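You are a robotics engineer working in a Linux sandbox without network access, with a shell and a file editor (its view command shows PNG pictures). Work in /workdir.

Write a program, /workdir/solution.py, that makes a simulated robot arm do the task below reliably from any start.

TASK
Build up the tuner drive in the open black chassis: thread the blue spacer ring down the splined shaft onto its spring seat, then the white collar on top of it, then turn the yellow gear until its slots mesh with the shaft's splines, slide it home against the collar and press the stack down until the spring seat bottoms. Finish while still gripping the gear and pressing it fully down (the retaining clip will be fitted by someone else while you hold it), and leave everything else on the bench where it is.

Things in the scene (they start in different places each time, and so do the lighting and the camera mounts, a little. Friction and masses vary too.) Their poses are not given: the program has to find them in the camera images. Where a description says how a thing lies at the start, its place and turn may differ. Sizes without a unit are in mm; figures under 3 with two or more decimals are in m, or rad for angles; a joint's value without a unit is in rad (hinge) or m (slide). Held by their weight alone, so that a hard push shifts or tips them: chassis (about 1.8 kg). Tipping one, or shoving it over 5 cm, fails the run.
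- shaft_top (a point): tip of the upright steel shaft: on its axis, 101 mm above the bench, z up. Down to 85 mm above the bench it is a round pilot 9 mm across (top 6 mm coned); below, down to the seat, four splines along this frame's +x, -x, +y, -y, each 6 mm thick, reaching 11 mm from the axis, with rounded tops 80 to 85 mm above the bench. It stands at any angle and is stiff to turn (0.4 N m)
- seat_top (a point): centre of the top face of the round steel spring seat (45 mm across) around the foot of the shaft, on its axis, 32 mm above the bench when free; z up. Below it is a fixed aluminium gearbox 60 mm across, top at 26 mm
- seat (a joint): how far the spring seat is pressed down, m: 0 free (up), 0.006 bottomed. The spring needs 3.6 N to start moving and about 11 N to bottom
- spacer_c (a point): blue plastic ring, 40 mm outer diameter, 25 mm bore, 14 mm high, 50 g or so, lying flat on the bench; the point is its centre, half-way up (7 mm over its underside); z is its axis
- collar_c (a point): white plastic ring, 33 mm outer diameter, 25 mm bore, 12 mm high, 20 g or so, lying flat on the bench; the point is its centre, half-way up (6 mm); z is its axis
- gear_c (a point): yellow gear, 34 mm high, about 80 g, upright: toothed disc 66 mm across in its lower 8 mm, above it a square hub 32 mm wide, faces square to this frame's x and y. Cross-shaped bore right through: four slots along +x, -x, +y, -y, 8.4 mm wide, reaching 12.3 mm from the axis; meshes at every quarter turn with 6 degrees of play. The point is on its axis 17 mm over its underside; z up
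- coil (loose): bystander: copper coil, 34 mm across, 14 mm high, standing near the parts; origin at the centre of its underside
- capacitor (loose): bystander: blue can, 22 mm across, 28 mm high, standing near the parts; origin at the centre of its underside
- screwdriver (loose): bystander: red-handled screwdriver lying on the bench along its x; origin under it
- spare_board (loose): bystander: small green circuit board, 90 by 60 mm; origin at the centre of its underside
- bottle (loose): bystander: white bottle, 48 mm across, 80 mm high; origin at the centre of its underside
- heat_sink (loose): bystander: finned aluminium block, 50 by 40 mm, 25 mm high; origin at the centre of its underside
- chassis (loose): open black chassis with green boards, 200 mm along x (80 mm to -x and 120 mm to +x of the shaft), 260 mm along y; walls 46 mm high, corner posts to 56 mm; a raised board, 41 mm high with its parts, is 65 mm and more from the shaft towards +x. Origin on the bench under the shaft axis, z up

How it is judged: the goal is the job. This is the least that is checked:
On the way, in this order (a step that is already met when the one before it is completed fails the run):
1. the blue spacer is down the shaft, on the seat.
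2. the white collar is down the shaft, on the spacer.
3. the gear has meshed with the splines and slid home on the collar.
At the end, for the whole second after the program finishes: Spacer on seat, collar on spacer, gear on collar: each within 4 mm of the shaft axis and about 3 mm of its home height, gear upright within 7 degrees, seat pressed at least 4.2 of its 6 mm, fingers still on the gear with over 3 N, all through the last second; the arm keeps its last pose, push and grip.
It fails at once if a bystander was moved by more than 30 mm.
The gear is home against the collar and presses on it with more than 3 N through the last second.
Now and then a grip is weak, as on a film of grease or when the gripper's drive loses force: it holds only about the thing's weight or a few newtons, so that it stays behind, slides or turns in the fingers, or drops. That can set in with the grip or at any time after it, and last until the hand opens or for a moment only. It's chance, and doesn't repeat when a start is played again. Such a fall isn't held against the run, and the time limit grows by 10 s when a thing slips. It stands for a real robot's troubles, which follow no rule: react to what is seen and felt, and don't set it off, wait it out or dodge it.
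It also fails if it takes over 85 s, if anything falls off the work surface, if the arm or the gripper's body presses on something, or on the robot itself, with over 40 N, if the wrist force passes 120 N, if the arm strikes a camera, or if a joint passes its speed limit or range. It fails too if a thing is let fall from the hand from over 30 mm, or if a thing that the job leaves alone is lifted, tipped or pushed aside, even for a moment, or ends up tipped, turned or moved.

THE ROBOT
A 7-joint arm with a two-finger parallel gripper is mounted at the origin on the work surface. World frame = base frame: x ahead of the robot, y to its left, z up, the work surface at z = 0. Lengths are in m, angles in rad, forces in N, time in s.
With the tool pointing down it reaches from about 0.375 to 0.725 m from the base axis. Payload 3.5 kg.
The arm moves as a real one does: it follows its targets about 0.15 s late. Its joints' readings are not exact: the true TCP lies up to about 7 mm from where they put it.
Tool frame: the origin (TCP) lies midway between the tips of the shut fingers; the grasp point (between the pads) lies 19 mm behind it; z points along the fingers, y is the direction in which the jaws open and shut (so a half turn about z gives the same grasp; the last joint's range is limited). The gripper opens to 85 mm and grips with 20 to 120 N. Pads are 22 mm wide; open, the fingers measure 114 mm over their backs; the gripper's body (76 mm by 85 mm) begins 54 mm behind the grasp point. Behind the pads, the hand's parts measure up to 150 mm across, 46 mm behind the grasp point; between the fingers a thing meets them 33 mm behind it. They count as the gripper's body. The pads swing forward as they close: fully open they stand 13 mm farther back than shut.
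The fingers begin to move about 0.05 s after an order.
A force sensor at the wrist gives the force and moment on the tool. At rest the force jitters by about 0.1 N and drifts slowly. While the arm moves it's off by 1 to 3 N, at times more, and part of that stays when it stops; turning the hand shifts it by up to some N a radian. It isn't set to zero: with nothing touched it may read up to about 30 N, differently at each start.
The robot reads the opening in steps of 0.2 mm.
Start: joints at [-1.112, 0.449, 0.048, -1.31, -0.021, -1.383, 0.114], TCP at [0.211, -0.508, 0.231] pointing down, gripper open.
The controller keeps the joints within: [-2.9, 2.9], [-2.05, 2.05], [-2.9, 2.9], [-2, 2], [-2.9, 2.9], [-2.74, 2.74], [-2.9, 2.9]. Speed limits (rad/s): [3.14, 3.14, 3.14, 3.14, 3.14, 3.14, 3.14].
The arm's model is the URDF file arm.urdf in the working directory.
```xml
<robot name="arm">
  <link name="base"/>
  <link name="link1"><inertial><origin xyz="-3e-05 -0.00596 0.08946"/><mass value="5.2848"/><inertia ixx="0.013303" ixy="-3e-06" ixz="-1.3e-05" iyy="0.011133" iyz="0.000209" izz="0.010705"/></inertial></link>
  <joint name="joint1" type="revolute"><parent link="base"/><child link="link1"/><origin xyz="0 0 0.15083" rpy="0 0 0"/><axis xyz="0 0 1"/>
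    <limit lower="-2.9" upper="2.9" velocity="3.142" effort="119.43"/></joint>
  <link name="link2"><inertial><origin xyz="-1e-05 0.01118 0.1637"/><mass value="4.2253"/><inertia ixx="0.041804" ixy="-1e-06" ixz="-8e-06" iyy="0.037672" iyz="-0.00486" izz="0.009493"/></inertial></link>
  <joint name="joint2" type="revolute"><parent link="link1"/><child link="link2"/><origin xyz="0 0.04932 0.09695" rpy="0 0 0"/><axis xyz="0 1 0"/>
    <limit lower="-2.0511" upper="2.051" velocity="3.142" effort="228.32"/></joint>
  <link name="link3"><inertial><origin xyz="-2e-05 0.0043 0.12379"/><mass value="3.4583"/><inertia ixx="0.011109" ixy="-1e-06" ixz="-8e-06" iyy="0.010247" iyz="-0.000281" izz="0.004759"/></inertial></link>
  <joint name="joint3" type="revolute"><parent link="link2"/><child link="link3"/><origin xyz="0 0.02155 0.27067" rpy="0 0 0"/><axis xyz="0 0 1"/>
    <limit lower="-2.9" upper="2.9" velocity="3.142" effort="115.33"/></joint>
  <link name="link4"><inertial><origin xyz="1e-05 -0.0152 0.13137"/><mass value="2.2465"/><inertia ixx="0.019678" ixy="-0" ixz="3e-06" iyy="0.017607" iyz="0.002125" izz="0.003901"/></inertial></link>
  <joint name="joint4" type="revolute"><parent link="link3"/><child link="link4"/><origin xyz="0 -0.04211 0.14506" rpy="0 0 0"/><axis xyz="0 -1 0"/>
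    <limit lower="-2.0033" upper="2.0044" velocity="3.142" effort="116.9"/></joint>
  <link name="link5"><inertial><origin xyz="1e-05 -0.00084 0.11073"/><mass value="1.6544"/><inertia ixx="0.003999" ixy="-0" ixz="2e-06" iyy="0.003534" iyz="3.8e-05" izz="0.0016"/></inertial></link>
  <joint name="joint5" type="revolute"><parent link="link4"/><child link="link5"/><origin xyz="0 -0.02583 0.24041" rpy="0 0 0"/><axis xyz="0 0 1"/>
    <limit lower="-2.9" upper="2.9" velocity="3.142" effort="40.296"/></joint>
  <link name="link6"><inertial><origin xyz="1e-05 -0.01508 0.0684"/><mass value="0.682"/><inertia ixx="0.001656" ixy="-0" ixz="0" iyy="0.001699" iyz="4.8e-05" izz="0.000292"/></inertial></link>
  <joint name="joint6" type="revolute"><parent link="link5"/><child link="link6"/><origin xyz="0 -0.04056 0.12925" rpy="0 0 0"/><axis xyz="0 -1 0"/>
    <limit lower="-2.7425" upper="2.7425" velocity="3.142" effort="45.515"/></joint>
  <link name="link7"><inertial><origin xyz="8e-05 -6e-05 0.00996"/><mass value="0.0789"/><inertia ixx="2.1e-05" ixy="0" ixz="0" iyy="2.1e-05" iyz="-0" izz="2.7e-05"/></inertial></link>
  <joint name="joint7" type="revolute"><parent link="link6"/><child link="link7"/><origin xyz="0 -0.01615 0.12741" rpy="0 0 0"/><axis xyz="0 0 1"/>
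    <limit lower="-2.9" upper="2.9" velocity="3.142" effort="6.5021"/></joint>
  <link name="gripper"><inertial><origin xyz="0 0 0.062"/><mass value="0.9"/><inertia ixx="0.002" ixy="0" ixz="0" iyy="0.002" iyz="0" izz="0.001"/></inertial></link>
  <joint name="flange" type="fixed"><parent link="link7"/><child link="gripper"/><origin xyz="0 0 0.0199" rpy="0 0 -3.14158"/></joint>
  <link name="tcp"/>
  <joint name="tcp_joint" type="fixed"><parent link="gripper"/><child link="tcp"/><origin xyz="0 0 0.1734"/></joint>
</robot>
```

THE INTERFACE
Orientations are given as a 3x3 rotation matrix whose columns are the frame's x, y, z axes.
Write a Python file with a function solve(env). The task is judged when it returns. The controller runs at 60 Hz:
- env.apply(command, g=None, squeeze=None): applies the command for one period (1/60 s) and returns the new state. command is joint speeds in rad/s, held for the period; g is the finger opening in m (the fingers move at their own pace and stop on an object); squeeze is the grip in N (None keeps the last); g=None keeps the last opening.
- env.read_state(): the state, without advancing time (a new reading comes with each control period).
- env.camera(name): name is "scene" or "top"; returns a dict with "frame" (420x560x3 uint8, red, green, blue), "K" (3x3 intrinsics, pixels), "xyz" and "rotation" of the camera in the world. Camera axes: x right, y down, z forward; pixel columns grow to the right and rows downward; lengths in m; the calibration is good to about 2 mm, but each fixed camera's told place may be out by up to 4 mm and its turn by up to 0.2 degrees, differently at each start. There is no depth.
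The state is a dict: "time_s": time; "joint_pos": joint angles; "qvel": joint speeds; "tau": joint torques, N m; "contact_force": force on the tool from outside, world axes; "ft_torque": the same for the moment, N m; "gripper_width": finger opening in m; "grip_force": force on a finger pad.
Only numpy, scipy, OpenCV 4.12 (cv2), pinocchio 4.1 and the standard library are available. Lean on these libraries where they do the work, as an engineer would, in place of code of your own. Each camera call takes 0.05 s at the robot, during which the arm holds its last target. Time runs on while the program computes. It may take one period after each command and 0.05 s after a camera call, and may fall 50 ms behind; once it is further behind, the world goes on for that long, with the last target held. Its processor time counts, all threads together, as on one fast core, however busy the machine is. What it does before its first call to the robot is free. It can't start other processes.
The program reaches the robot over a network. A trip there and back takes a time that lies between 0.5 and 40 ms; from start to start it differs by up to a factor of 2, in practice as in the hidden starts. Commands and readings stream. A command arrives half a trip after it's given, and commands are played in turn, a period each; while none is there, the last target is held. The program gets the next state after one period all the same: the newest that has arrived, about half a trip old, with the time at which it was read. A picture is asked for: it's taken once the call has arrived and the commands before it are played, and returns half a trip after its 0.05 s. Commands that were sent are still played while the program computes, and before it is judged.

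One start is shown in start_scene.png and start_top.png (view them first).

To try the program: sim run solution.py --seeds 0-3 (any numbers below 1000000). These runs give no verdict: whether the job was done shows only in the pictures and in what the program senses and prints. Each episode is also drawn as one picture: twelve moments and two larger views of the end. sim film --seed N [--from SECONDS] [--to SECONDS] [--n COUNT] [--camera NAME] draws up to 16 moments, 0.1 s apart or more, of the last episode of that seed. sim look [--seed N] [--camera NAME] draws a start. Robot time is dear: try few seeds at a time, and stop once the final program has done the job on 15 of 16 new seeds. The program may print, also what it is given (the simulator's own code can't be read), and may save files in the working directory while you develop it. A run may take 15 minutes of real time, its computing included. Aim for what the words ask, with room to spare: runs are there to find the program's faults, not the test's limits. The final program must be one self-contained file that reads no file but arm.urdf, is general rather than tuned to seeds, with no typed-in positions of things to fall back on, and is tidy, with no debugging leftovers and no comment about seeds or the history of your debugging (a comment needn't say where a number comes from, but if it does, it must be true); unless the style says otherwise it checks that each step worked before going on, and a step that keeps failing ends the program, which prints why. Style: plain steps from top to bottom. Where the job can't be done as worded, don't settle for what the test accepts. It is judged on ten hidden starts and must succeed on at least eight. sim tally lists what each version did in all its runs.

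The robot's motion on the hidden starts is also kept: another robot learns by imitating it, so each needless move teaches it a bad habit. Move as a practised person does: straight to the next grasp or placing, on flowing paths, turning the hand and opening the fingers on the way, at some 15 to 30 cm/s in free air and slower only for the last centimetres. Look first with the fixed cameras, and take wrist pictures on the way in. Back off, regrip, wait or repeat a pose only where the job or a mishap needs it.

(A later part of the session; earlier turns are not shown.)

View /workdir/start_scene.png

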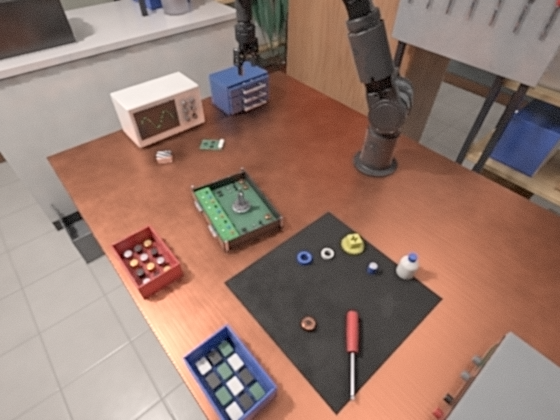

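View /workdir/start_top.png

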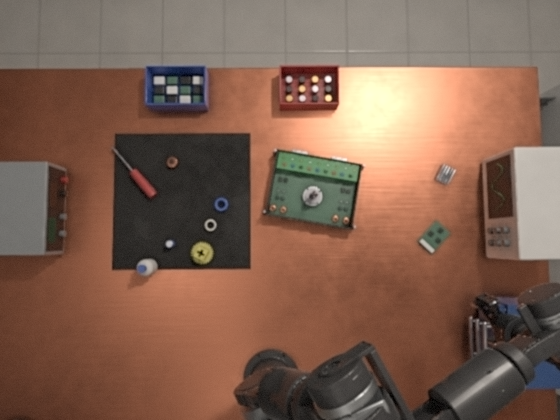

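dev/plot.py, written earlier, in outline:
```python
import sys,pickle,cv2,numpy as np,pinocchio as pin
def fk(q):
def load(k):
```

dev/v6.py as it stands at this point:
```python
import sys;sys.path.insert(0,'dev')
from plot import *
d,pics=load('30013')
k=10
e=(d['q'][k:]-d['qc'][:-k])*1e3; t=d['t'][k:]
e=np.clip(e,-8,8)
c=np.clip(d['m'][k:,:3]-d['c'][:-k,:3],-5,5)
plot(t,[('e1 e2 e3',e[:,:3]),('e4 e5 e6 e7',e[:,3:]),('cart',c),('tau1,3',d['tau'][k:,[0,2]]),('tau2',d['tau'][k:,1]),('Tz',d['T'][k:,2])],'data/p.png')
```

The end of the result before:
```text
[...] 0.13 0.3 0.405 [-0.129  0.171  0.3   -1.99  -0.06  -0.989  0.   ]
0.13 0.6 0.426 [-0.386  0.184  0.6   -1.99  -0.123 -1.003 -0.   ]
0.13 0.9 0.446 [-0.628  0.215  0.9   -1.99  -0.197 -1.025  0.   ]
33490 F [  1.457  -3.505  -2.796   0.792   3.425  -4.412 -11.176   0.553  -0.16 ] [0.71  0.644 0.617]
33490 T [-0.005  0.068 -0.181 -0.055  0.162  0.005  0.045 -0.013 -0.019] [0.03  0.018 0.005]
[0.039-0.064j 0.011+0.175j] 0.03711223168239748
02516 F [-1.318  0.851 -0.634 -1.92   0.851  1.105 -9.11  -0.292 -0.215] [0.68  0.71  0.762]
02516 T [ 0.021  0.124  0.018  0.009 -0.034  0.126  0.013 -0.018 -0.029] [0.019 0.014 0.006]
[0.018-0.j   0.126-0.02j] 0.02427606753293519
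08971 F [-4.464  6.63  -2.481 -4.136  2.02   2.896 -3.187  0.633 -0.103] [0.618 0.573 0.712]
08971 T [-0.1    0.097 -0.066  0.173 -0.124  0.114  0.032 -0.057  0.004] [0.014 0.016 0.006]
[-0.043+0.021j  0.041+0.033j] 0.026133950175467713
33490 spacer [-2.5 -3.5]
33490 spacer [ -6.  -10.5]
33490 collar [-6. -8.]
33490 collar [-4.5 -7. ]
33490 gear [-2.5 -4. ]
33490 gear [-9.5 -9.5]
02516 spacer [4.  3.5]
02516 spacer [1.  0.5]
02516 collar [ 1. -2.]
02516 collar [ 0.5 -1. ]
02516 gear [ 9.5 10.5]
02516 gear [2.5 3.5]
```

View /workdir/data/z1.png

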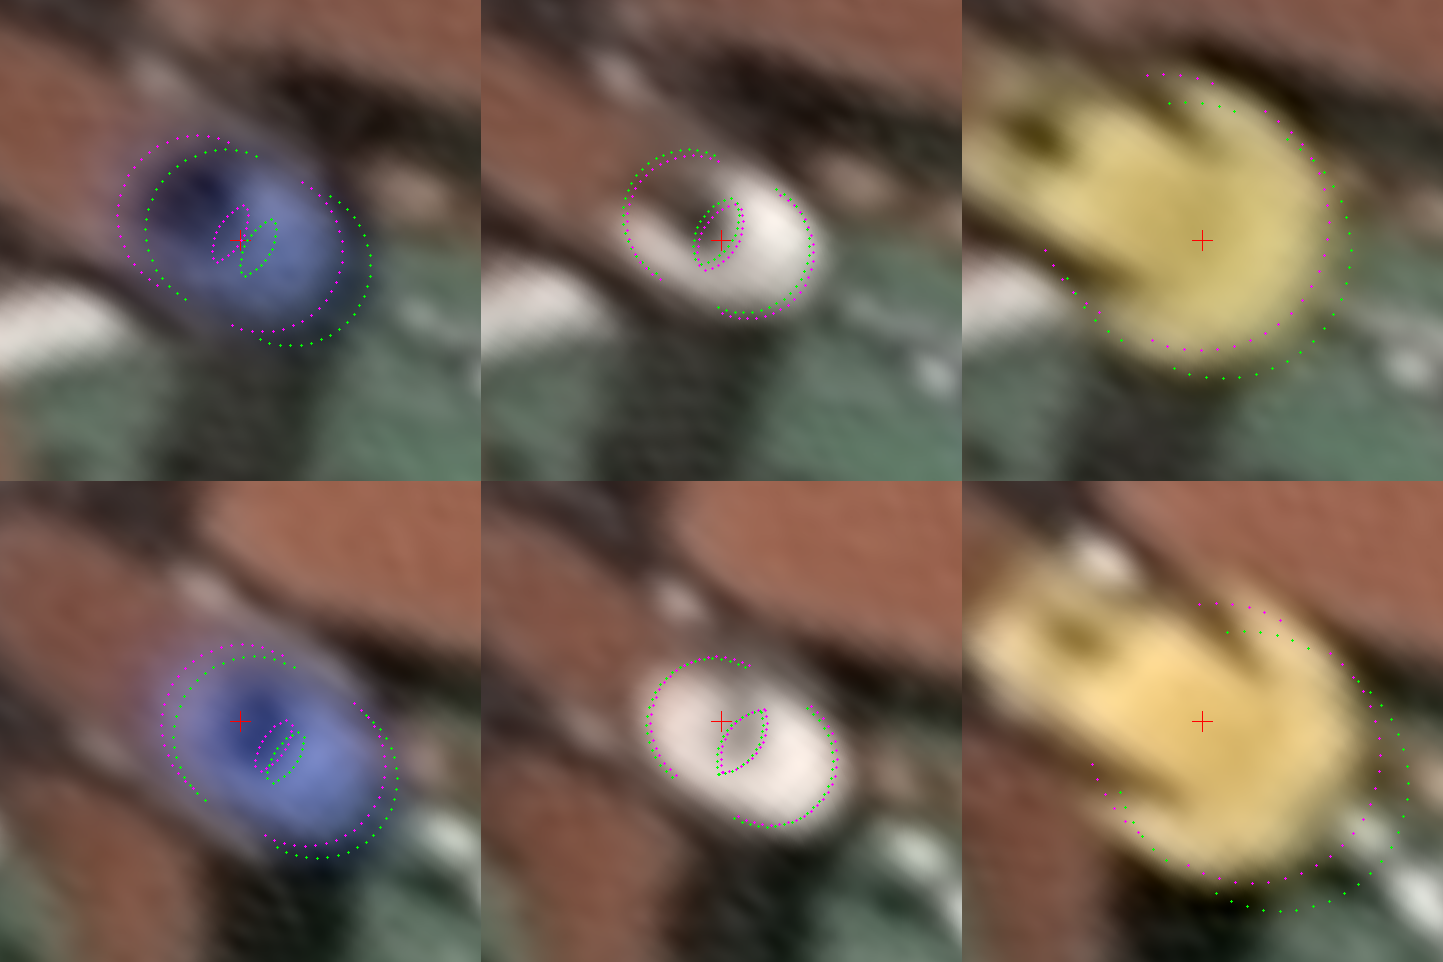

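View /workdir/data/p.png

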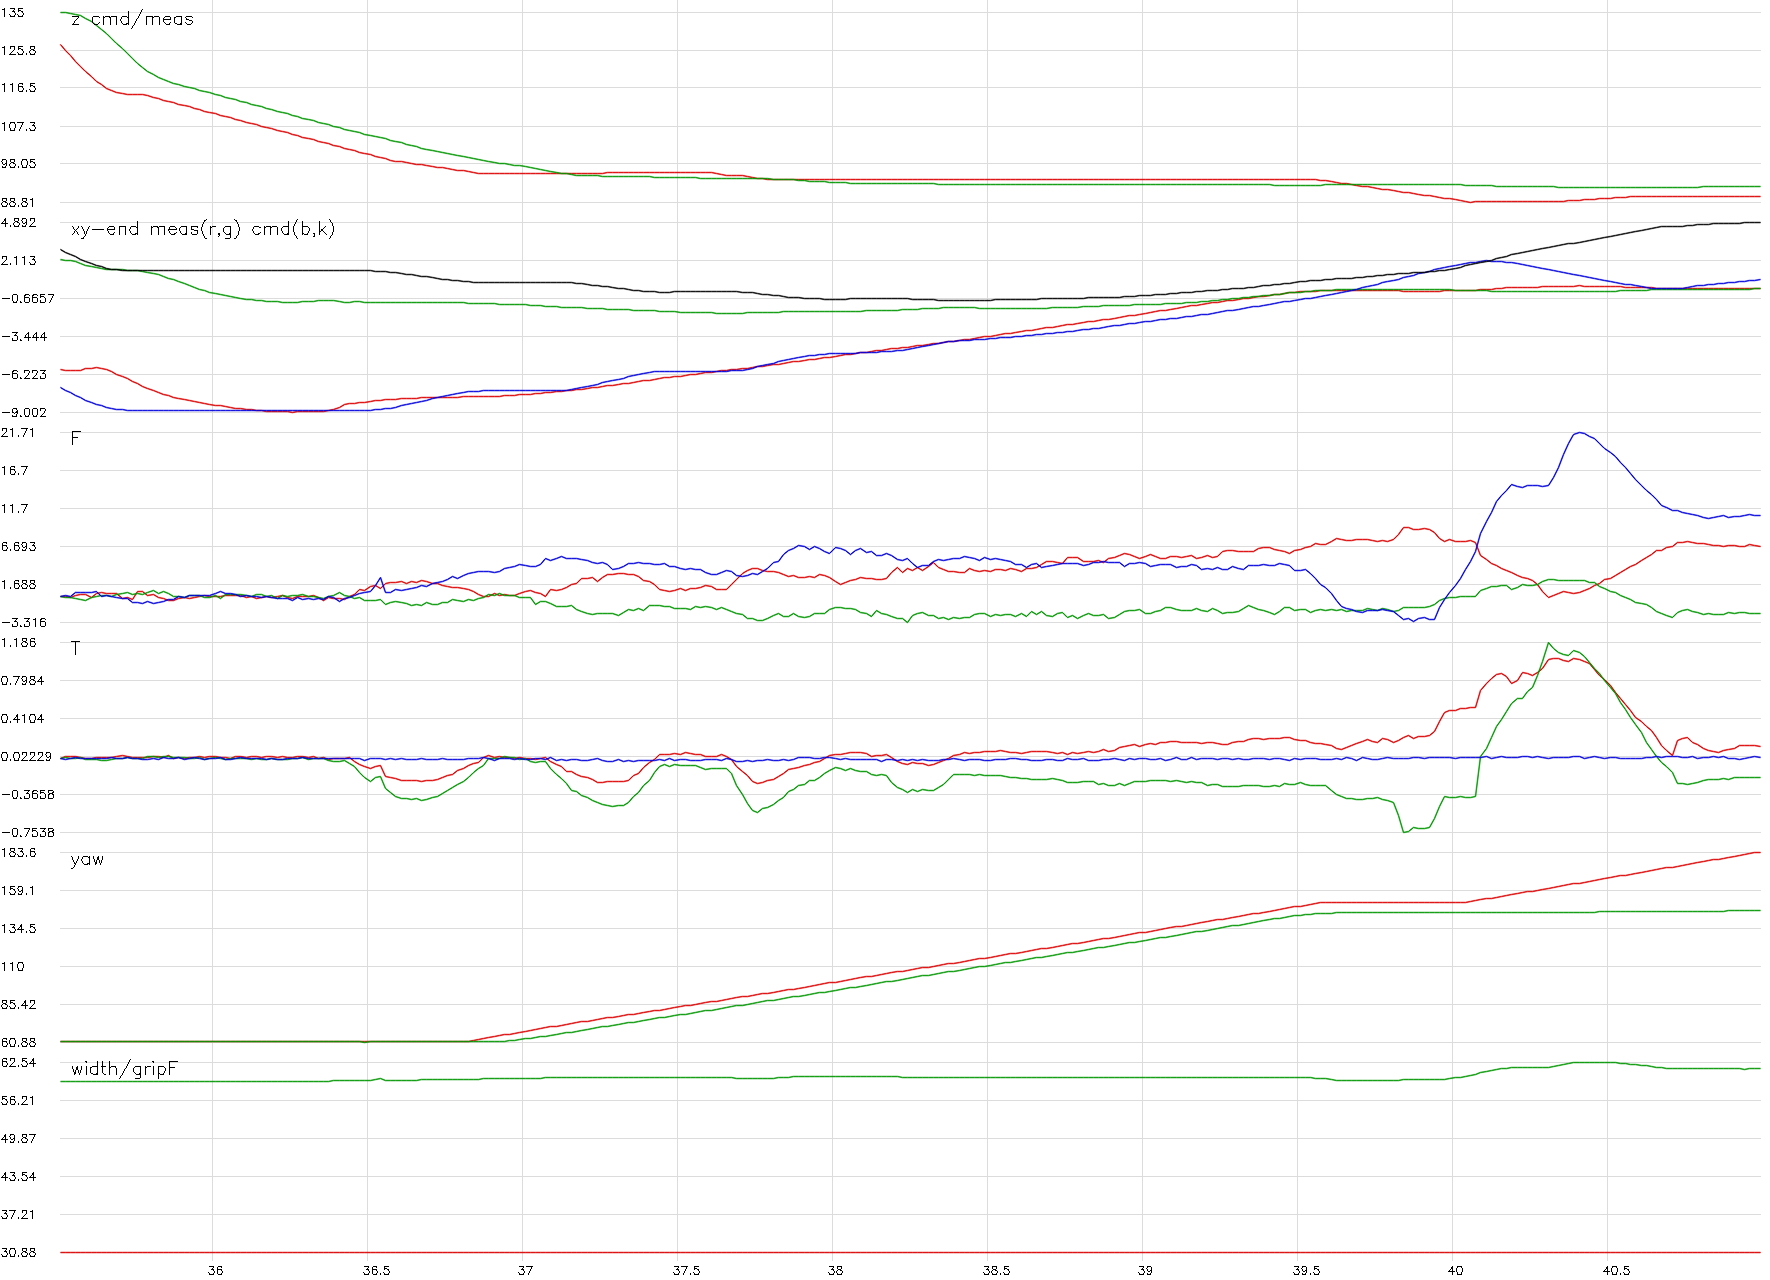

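```bash
cd /workdir; cat > dev/v6.py <<'E'
import sys;sys.path.insert(0,'dev')
from plot import *
np.set_printoptions(precision=1,suppress=True,linewidth=200)
d,pics=load(sys.argv[1]); off=np.array([-1.112, 0.449, 0.048, -1.31, -0.021, -1.383, 0.114])-d['qc'][0]
k=10
for i in np.where((d['t']>float(sys.argv[2]))&(d['t']<float(sys.argv[3])))[0][::8]:
    print('%.2f'%d['t'][i],(d['q'][i]-d['qc'][i-k]-off)*1e3,(d['m'][i]-fk(d['qc'][i-k]+off)),d['tau'][i],'%.2f'%d['q'][i,6])
E
python dev/v6.py 33490 35.8 40.5; python dev/v6.py 08971 3 5
```

```text
35.81 [ 3.4 -0.7 -0.1  2.9 -0.4 -4.4  0.3] [1.1 1.5 1.4 0.2] [ -2.2 -31.3  -0.5  10.9  -1.4   0.8  -0.1] -1.56
35.94 [ 2.   0.2 -0.3  1.  -0.1 -1.2 -0. ] [0.6 0.8 0.3 0.1] [ -2.  -29.9  -0.3  10.2  -1.5   0.8  -0.1] -1.56
36.08 [ 0.5 -0.  -0.3  0.7 -0.2 -0.8 -0.5] [0.1 0.  0.3 0. ] [ -2.  -29.9  -0.3  10.2  -1.5   0.8  -0. ] -1.56
36.21 [-0.2 -0.  -0.3  0.4 -0.2 -0.6 -0.7] [-0.2 -0.3  0.2  0. ] [ -2.  -30.   -0.3  10.2  -1.5   0.8   0.1] -1.56
36.34 [-0.1 -0.  -0.3  0.3 -0.2 -0.5 -0.6] [-0.1 -0.2  0.2  0. ] [ -2.1 -30.1  -0.3  10.1  -1.5   0.8   0.1] -1.56
36.48 [ 0.4 -0.1 -0.3  0.5 -0.3  1.   0.6] [ 0.5 -0.3  0.2 -0. ] [ -2.1 -29.8  -0.4   9.6  -1.5   0.5   0.1] -1.56
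36.61 [ 0.6 -0.2 -0.3  1.  -0.5  1.   1.9] [ 0.8 -0.3  0.5 -0.1] [ -2.2 -29.3  -0.4   8.7  -1.4   0.1  -0.1] -1.56
36.74 [ 0.7 -0.4 -0.2  1.5 -0.5 -0.4  1. ] [ 0.7 -0.2  0.7 -0. ] [ -2.2 -28.8  -0.3   8.4  -1.3   0.2  -0.1] -1.56
36.88 [ 0.7 -0.3 -0.4  0.4 -0.4 -0.8  0.3] [0.1 0.1 0.4 0. ] [ -2.2 -28.7  -0.1   8.8  -1.4   0.7  -0.1] -1.56
37.01 [ -0.6  -0.9   1.9  -0.6  -2.   -1.7 -10.7] [-0.4  0.3  0.3  0.7] [ -2.2 -32.3   0.2   8.6  -1.3   0.8  -0.1] -1.59
37.14 [ 0.8  2.8 -0.3  0.6 -0.6 -0.2 -0.8] [-0.1  0.2 -1.3  0.1] [ -2.1 -43.    0.1   7.9  -1.2   0.4  -0.1] -1.65
37.27 [ 1.2  4.2 -0.8  1.4 -0.2  0.5  2.4] [ 0.2  0.  -1.8 -0.1] [ -2.1 -42.4   0.1   7.6  -1.2   0.   -0.1] -1.72
37.41 [ 1.1  4.3 -0.7  1.  -0.1  0.7  1.7] [ 0.2  0.2 -2.  -0.1] [ -2.2 -42.5   0.2   8.2  -1.3  -0.2  -0.1] -1.78
37.54 [ 1.2  4.2 -0.8  0.1  0.1  0.8  1.7] [-0.1  0.4 -2.3 -0.1] [ -2.2 -43.    0.4   8.7  -1.4  -0.5  -0.1] -1.85
37.67 [ 1.2  4.3 -0.6  0.   0.1  1.3  1.3] [-0.   0.5 -2.4 -0. ] [ -2.2 -43.3   0.4   8.9  -1.4  -0.4  -0.1] -1.92
37.81 [ 1.8  4.4 -0.6  0.9 -0.3  0.7  1.6] [ 0.3  0.5 -2.2 -0. ] [ -2.2 -42.1   0.5   7.7  -1.2   0.1  -0.1] -1.98
37.94 [ 2.3  3.8 -0.6  1.4 -0.5 -0.8  1.4] [ 0.3  0.8 -1.6  0. ] [ -2.2 -41.4   0.8   7.9  -1.2   0.6  -0.1] -2.05
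38.08 [ 2.3  3.7 -0.4  0.4 -0.3 -0.5  0.3] [ 0.1  1.1 -1.9  0.1] [ -2.2 -41.9   0.8   8.2  -1.3   0.6  -0.1] -2.12
38.21 [ 2.8  4.  -0.8  0.5 -0.  -0.2  2.3] [ 0.2  1.2 -2.1 -0. ] [ -2.2 -42.2   0.8   8.2  -1.3   0.6  -0.1] -2.19
38.34 [ 3.1  4.2 -0.7  0.8 -0.1 -0.2  2.2] [ 0.5  1.3 -2.1  0. ] [ -2.2 -42.3   0.9   8.3  -1.3   0.5  -0.1] -2.26
38.48 [ 3.2  4.2 -0.7  0.5 -0.   0.   2.1] [ 0.4  1.4 -2.2  0. ] [ -2.2 -42.2   1.1   8.5  -1.4   0.1  -0.1] -2.33
38.61 [ 3.2  4.1 -0.6  0.3 -0.   0.3  1.8] [ 0.5  1.5 -2.2  0. ] [ -2.2 -42.3   1.1   8.5  -1.4  -0.   -0.1] -2.40
38.74 [ 3.2  4.1 -0.4  0.4 -0.2  0.8  0.9] [ 0.7  1.5 -2.2  0.1] [ -2.2 -42.3   1.2   8.5  -1.4  -0.2  -0.1] -2.47
38.88 [ 3.3  4.2 -0.4  0.4 -0.1  1.1  1.5] [ 0.8  1.5 -2.2  0.1] [ -2.3 -42.4   1.2   8.5  -1.4  -0.3  -0.1] -2.53
39.01 [ 3.5  4.2 -0.5  0.4  0.1  1.4  2.2] [ 1.   1.5 -2.3  0. ] [ -2.3 -42.4   1.2   8.6  -1.5  -0.6  -0.1] -2.60
39.14 [ 3.3  4.1 -0.3  0.2  0.   1.8  1.1] [ 1.   1.6 -2.3  0.1] [ -2.3 -42.4   1.3   8.6  -1.5  -0.8  -0.1] -2.68
39.27 [ 3.4  4.2 -0.2  0.3  0.1  1.9  1.2] [ 1.1  1.6 -2.3  0.1] [ -2.4 -42.5   1.3   8.6  -1.5  -0.8  -0.1] -2.75
39.41 [ 3.5  4.3 -0.3  0.3  0.2  1.8  1.8] [ 1.1  1.7 -2.4  0.1] [ -2.4 -42.6   1.3   8.7  -1.5  -0.8  -0.1] -2.82
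39.54 [ 3.4  4.3 -0.3  0.2  0.1  1.5 17.6] [ 0.9  1.7 -2.4 -0.8] [ -2.4 -43.1   1.4   8.9  -1.5  -0.8  -0.1] -2.88
39.67 [ 2.8  3.7 -0.7 -0.4  0.6  1.4 74.6] [ 0.5  1.5 -2.3 -4.2] [ -2.1 -45.8   1.2  10.2  -1.8  -1.   -0.1] -2.90
39.81 [  1.6   2.    0.   -0.6   0.5  -0.2 110.2] [ 0.   1.3 -1.3 -6.2] [  2.1 -40.9  -3.5  12.6  -1.3  -0.2  -0.1] -2.90
39.94 [ -0.2  -1.8   1.9  -2.8  -1.2  -1.1 111.9] [-0.8  1.   0.1 -6.3] [  1.2 -30.5  -4.1  16.9  -0.8   0.4  -0.1] -2.90
40.08 [ -0.1  -3.    1.   -1.   -1.1  -5.7 113.9] [-1.5  0.7  1.4 -6.4] [  1.  -27.   -4.1  14.3  -0.6   0.8  -0.1] -2.90
40.21 [ -2.6  -4.7   3.8  -0.7  -3.5  -8.4 115.7] [-1.9  0.2  2.5 -6.5] [  0.8 -23.6  -1.6  13.1  -0.7   2.6  -0.1] -2.90
40.34 [  1.3  -2.9  -3.1   2.7   0.1  -9.2 189.9] [ -1.9  -0.6   2.6 -11. ] [ -2.3 -31.7   2.3   8.2  -1.4   3.3  -0.1] -2.90
40.48 [  2.2  -1.4  -4.5   4.8  -0.2  -9.2 265.3] [ -1.5  -1.2   2.5 -15.3] [ -2.2 -33.7   2.3   6.6  -1.1   3.   -0.1] -2.90
3.02 [ 7.7 -0.9 -0.5 -0.3  0.9  2.1  1.3] [-0.3  3.7  0.3  0.3] [  2.  -31.2   2.3   9.6  -1.5   0.8   0.1] 0.57
3.15 [ 7.8 -0.9 -0.5 -0.3  0.9  2.1  1.4] [-0.6  3.6  0.3  0.3] [  2.  -30.8   2.3   9.5  -1.5   0.8   0.1] 0.59
3.28 [ 7.8 -0.9 -0.9 -0.3  0.9  2.1  1.4] [-0.8  3.4  0.3  0.3] [  2.  -30.3   2.3   9.4  -1.5   0.8   0.1] 0.61
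3.42 [ 7.8 -0.9 -2.5 -0.3  0.9  2.1  1.4] [-0.8  2.6  0.3  0.2] [  1.9 -29.8   2.3   9.2  -1.5   0.8   0.1] 0.64
3.55 [ 6.8 -0.1 -4.5 -0.4  0.6  3.4  1. ] [-0.2  1.4 -0.1  0.1] [  1.5 -28.    2.1   9.   -1.5   0.8   0.1] 0.66
3.68 [ 4.3 -0.1 -2.7 -0.6 -0.4  7.  -0.2] [ 0.9  1.8 -0.1  0.1] [  1.2 -13.4  -1.2   8.5  -1.4   0.8   0.1] 0.68
3.82 [ 4.  -0.4 -0.9 -0.3 -0.7  7.3 -0.5] [0.8 2.6 0.1 0.2] [  1.  -15.4  -2.8   8.5  -1.5   0.8   0.1] 0.70
3.95 [ 5.5 -1.8  0.2  0.3 -0.3  3.9  0.3] [-0.1  3.2  0.9  0.3] [  1.8 -17.7  -2.1   8.5  -1.4   0.8   0.1] 0.71
4.08 [ 6.  -2.1 -1.2  9.3 -0.  -1.1  0.7] [2.9 5.  3.5 0.2] [  2.  -19.   -2.1   8.   -1.4   0.9   0.1] 0.73
4.22 [ 4.7 -3.  -3.1 25.3  0.5 -2.5  0.6] [10.6  9.6  8.  -0.1] [  2.1 -21.2  -2.2   7.4  -1.3   0.8   0.1] 0.74
4.35 [ 0.7 -6.2 -0.6 37.1  2.5 -7.  -0.9] [16.2 13.2 12.  -0.3] [  3.5 -24.   -2.1   7.   -1.3   0.8   0.1] 0.75
4.48 [ 0.3 -6.1  1.1 40.6  2.5 -6.8 -1.5] [17.8 15.4 12.6 -0.2] [  2.3 -23.9  -2.2   7.6  -1.2   0.9   0. ] 0.75
4.62 [ 3.3 -2.1  1.2 39.1 -1.2 -2.  -0.1] [17.2 16.5 10.5  0. ] [  2.  -22.4  -2.5  10.6   0.    0.9  -0.1] 0.75
4.75 [ 4.2 -0.7  0.3 38.2 -1.  -0.7 -0.2] [16.7 16.3  9.7  0. ] [  2.1 -22.6  -2.5  12.6  -0.    0.9  -0.1] 0.75
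4.88 [ 2.7 -0.2 -0.3 39.2 -0.6 -0.4 -0.3] [17.6 15.9  9.6 -0.1] [  2.1 -22.6  -2.6  12.4  -0.    0.9  -0.1] 0.74
```

```bash
cd /workdir; python dev/plot.py 02516 4.3 7.3; cp data/p.png data/p0.png;  python dev/plot.py 02516 9 15
```

View /workdir/data/p0.png

View /workdir/data/p.png

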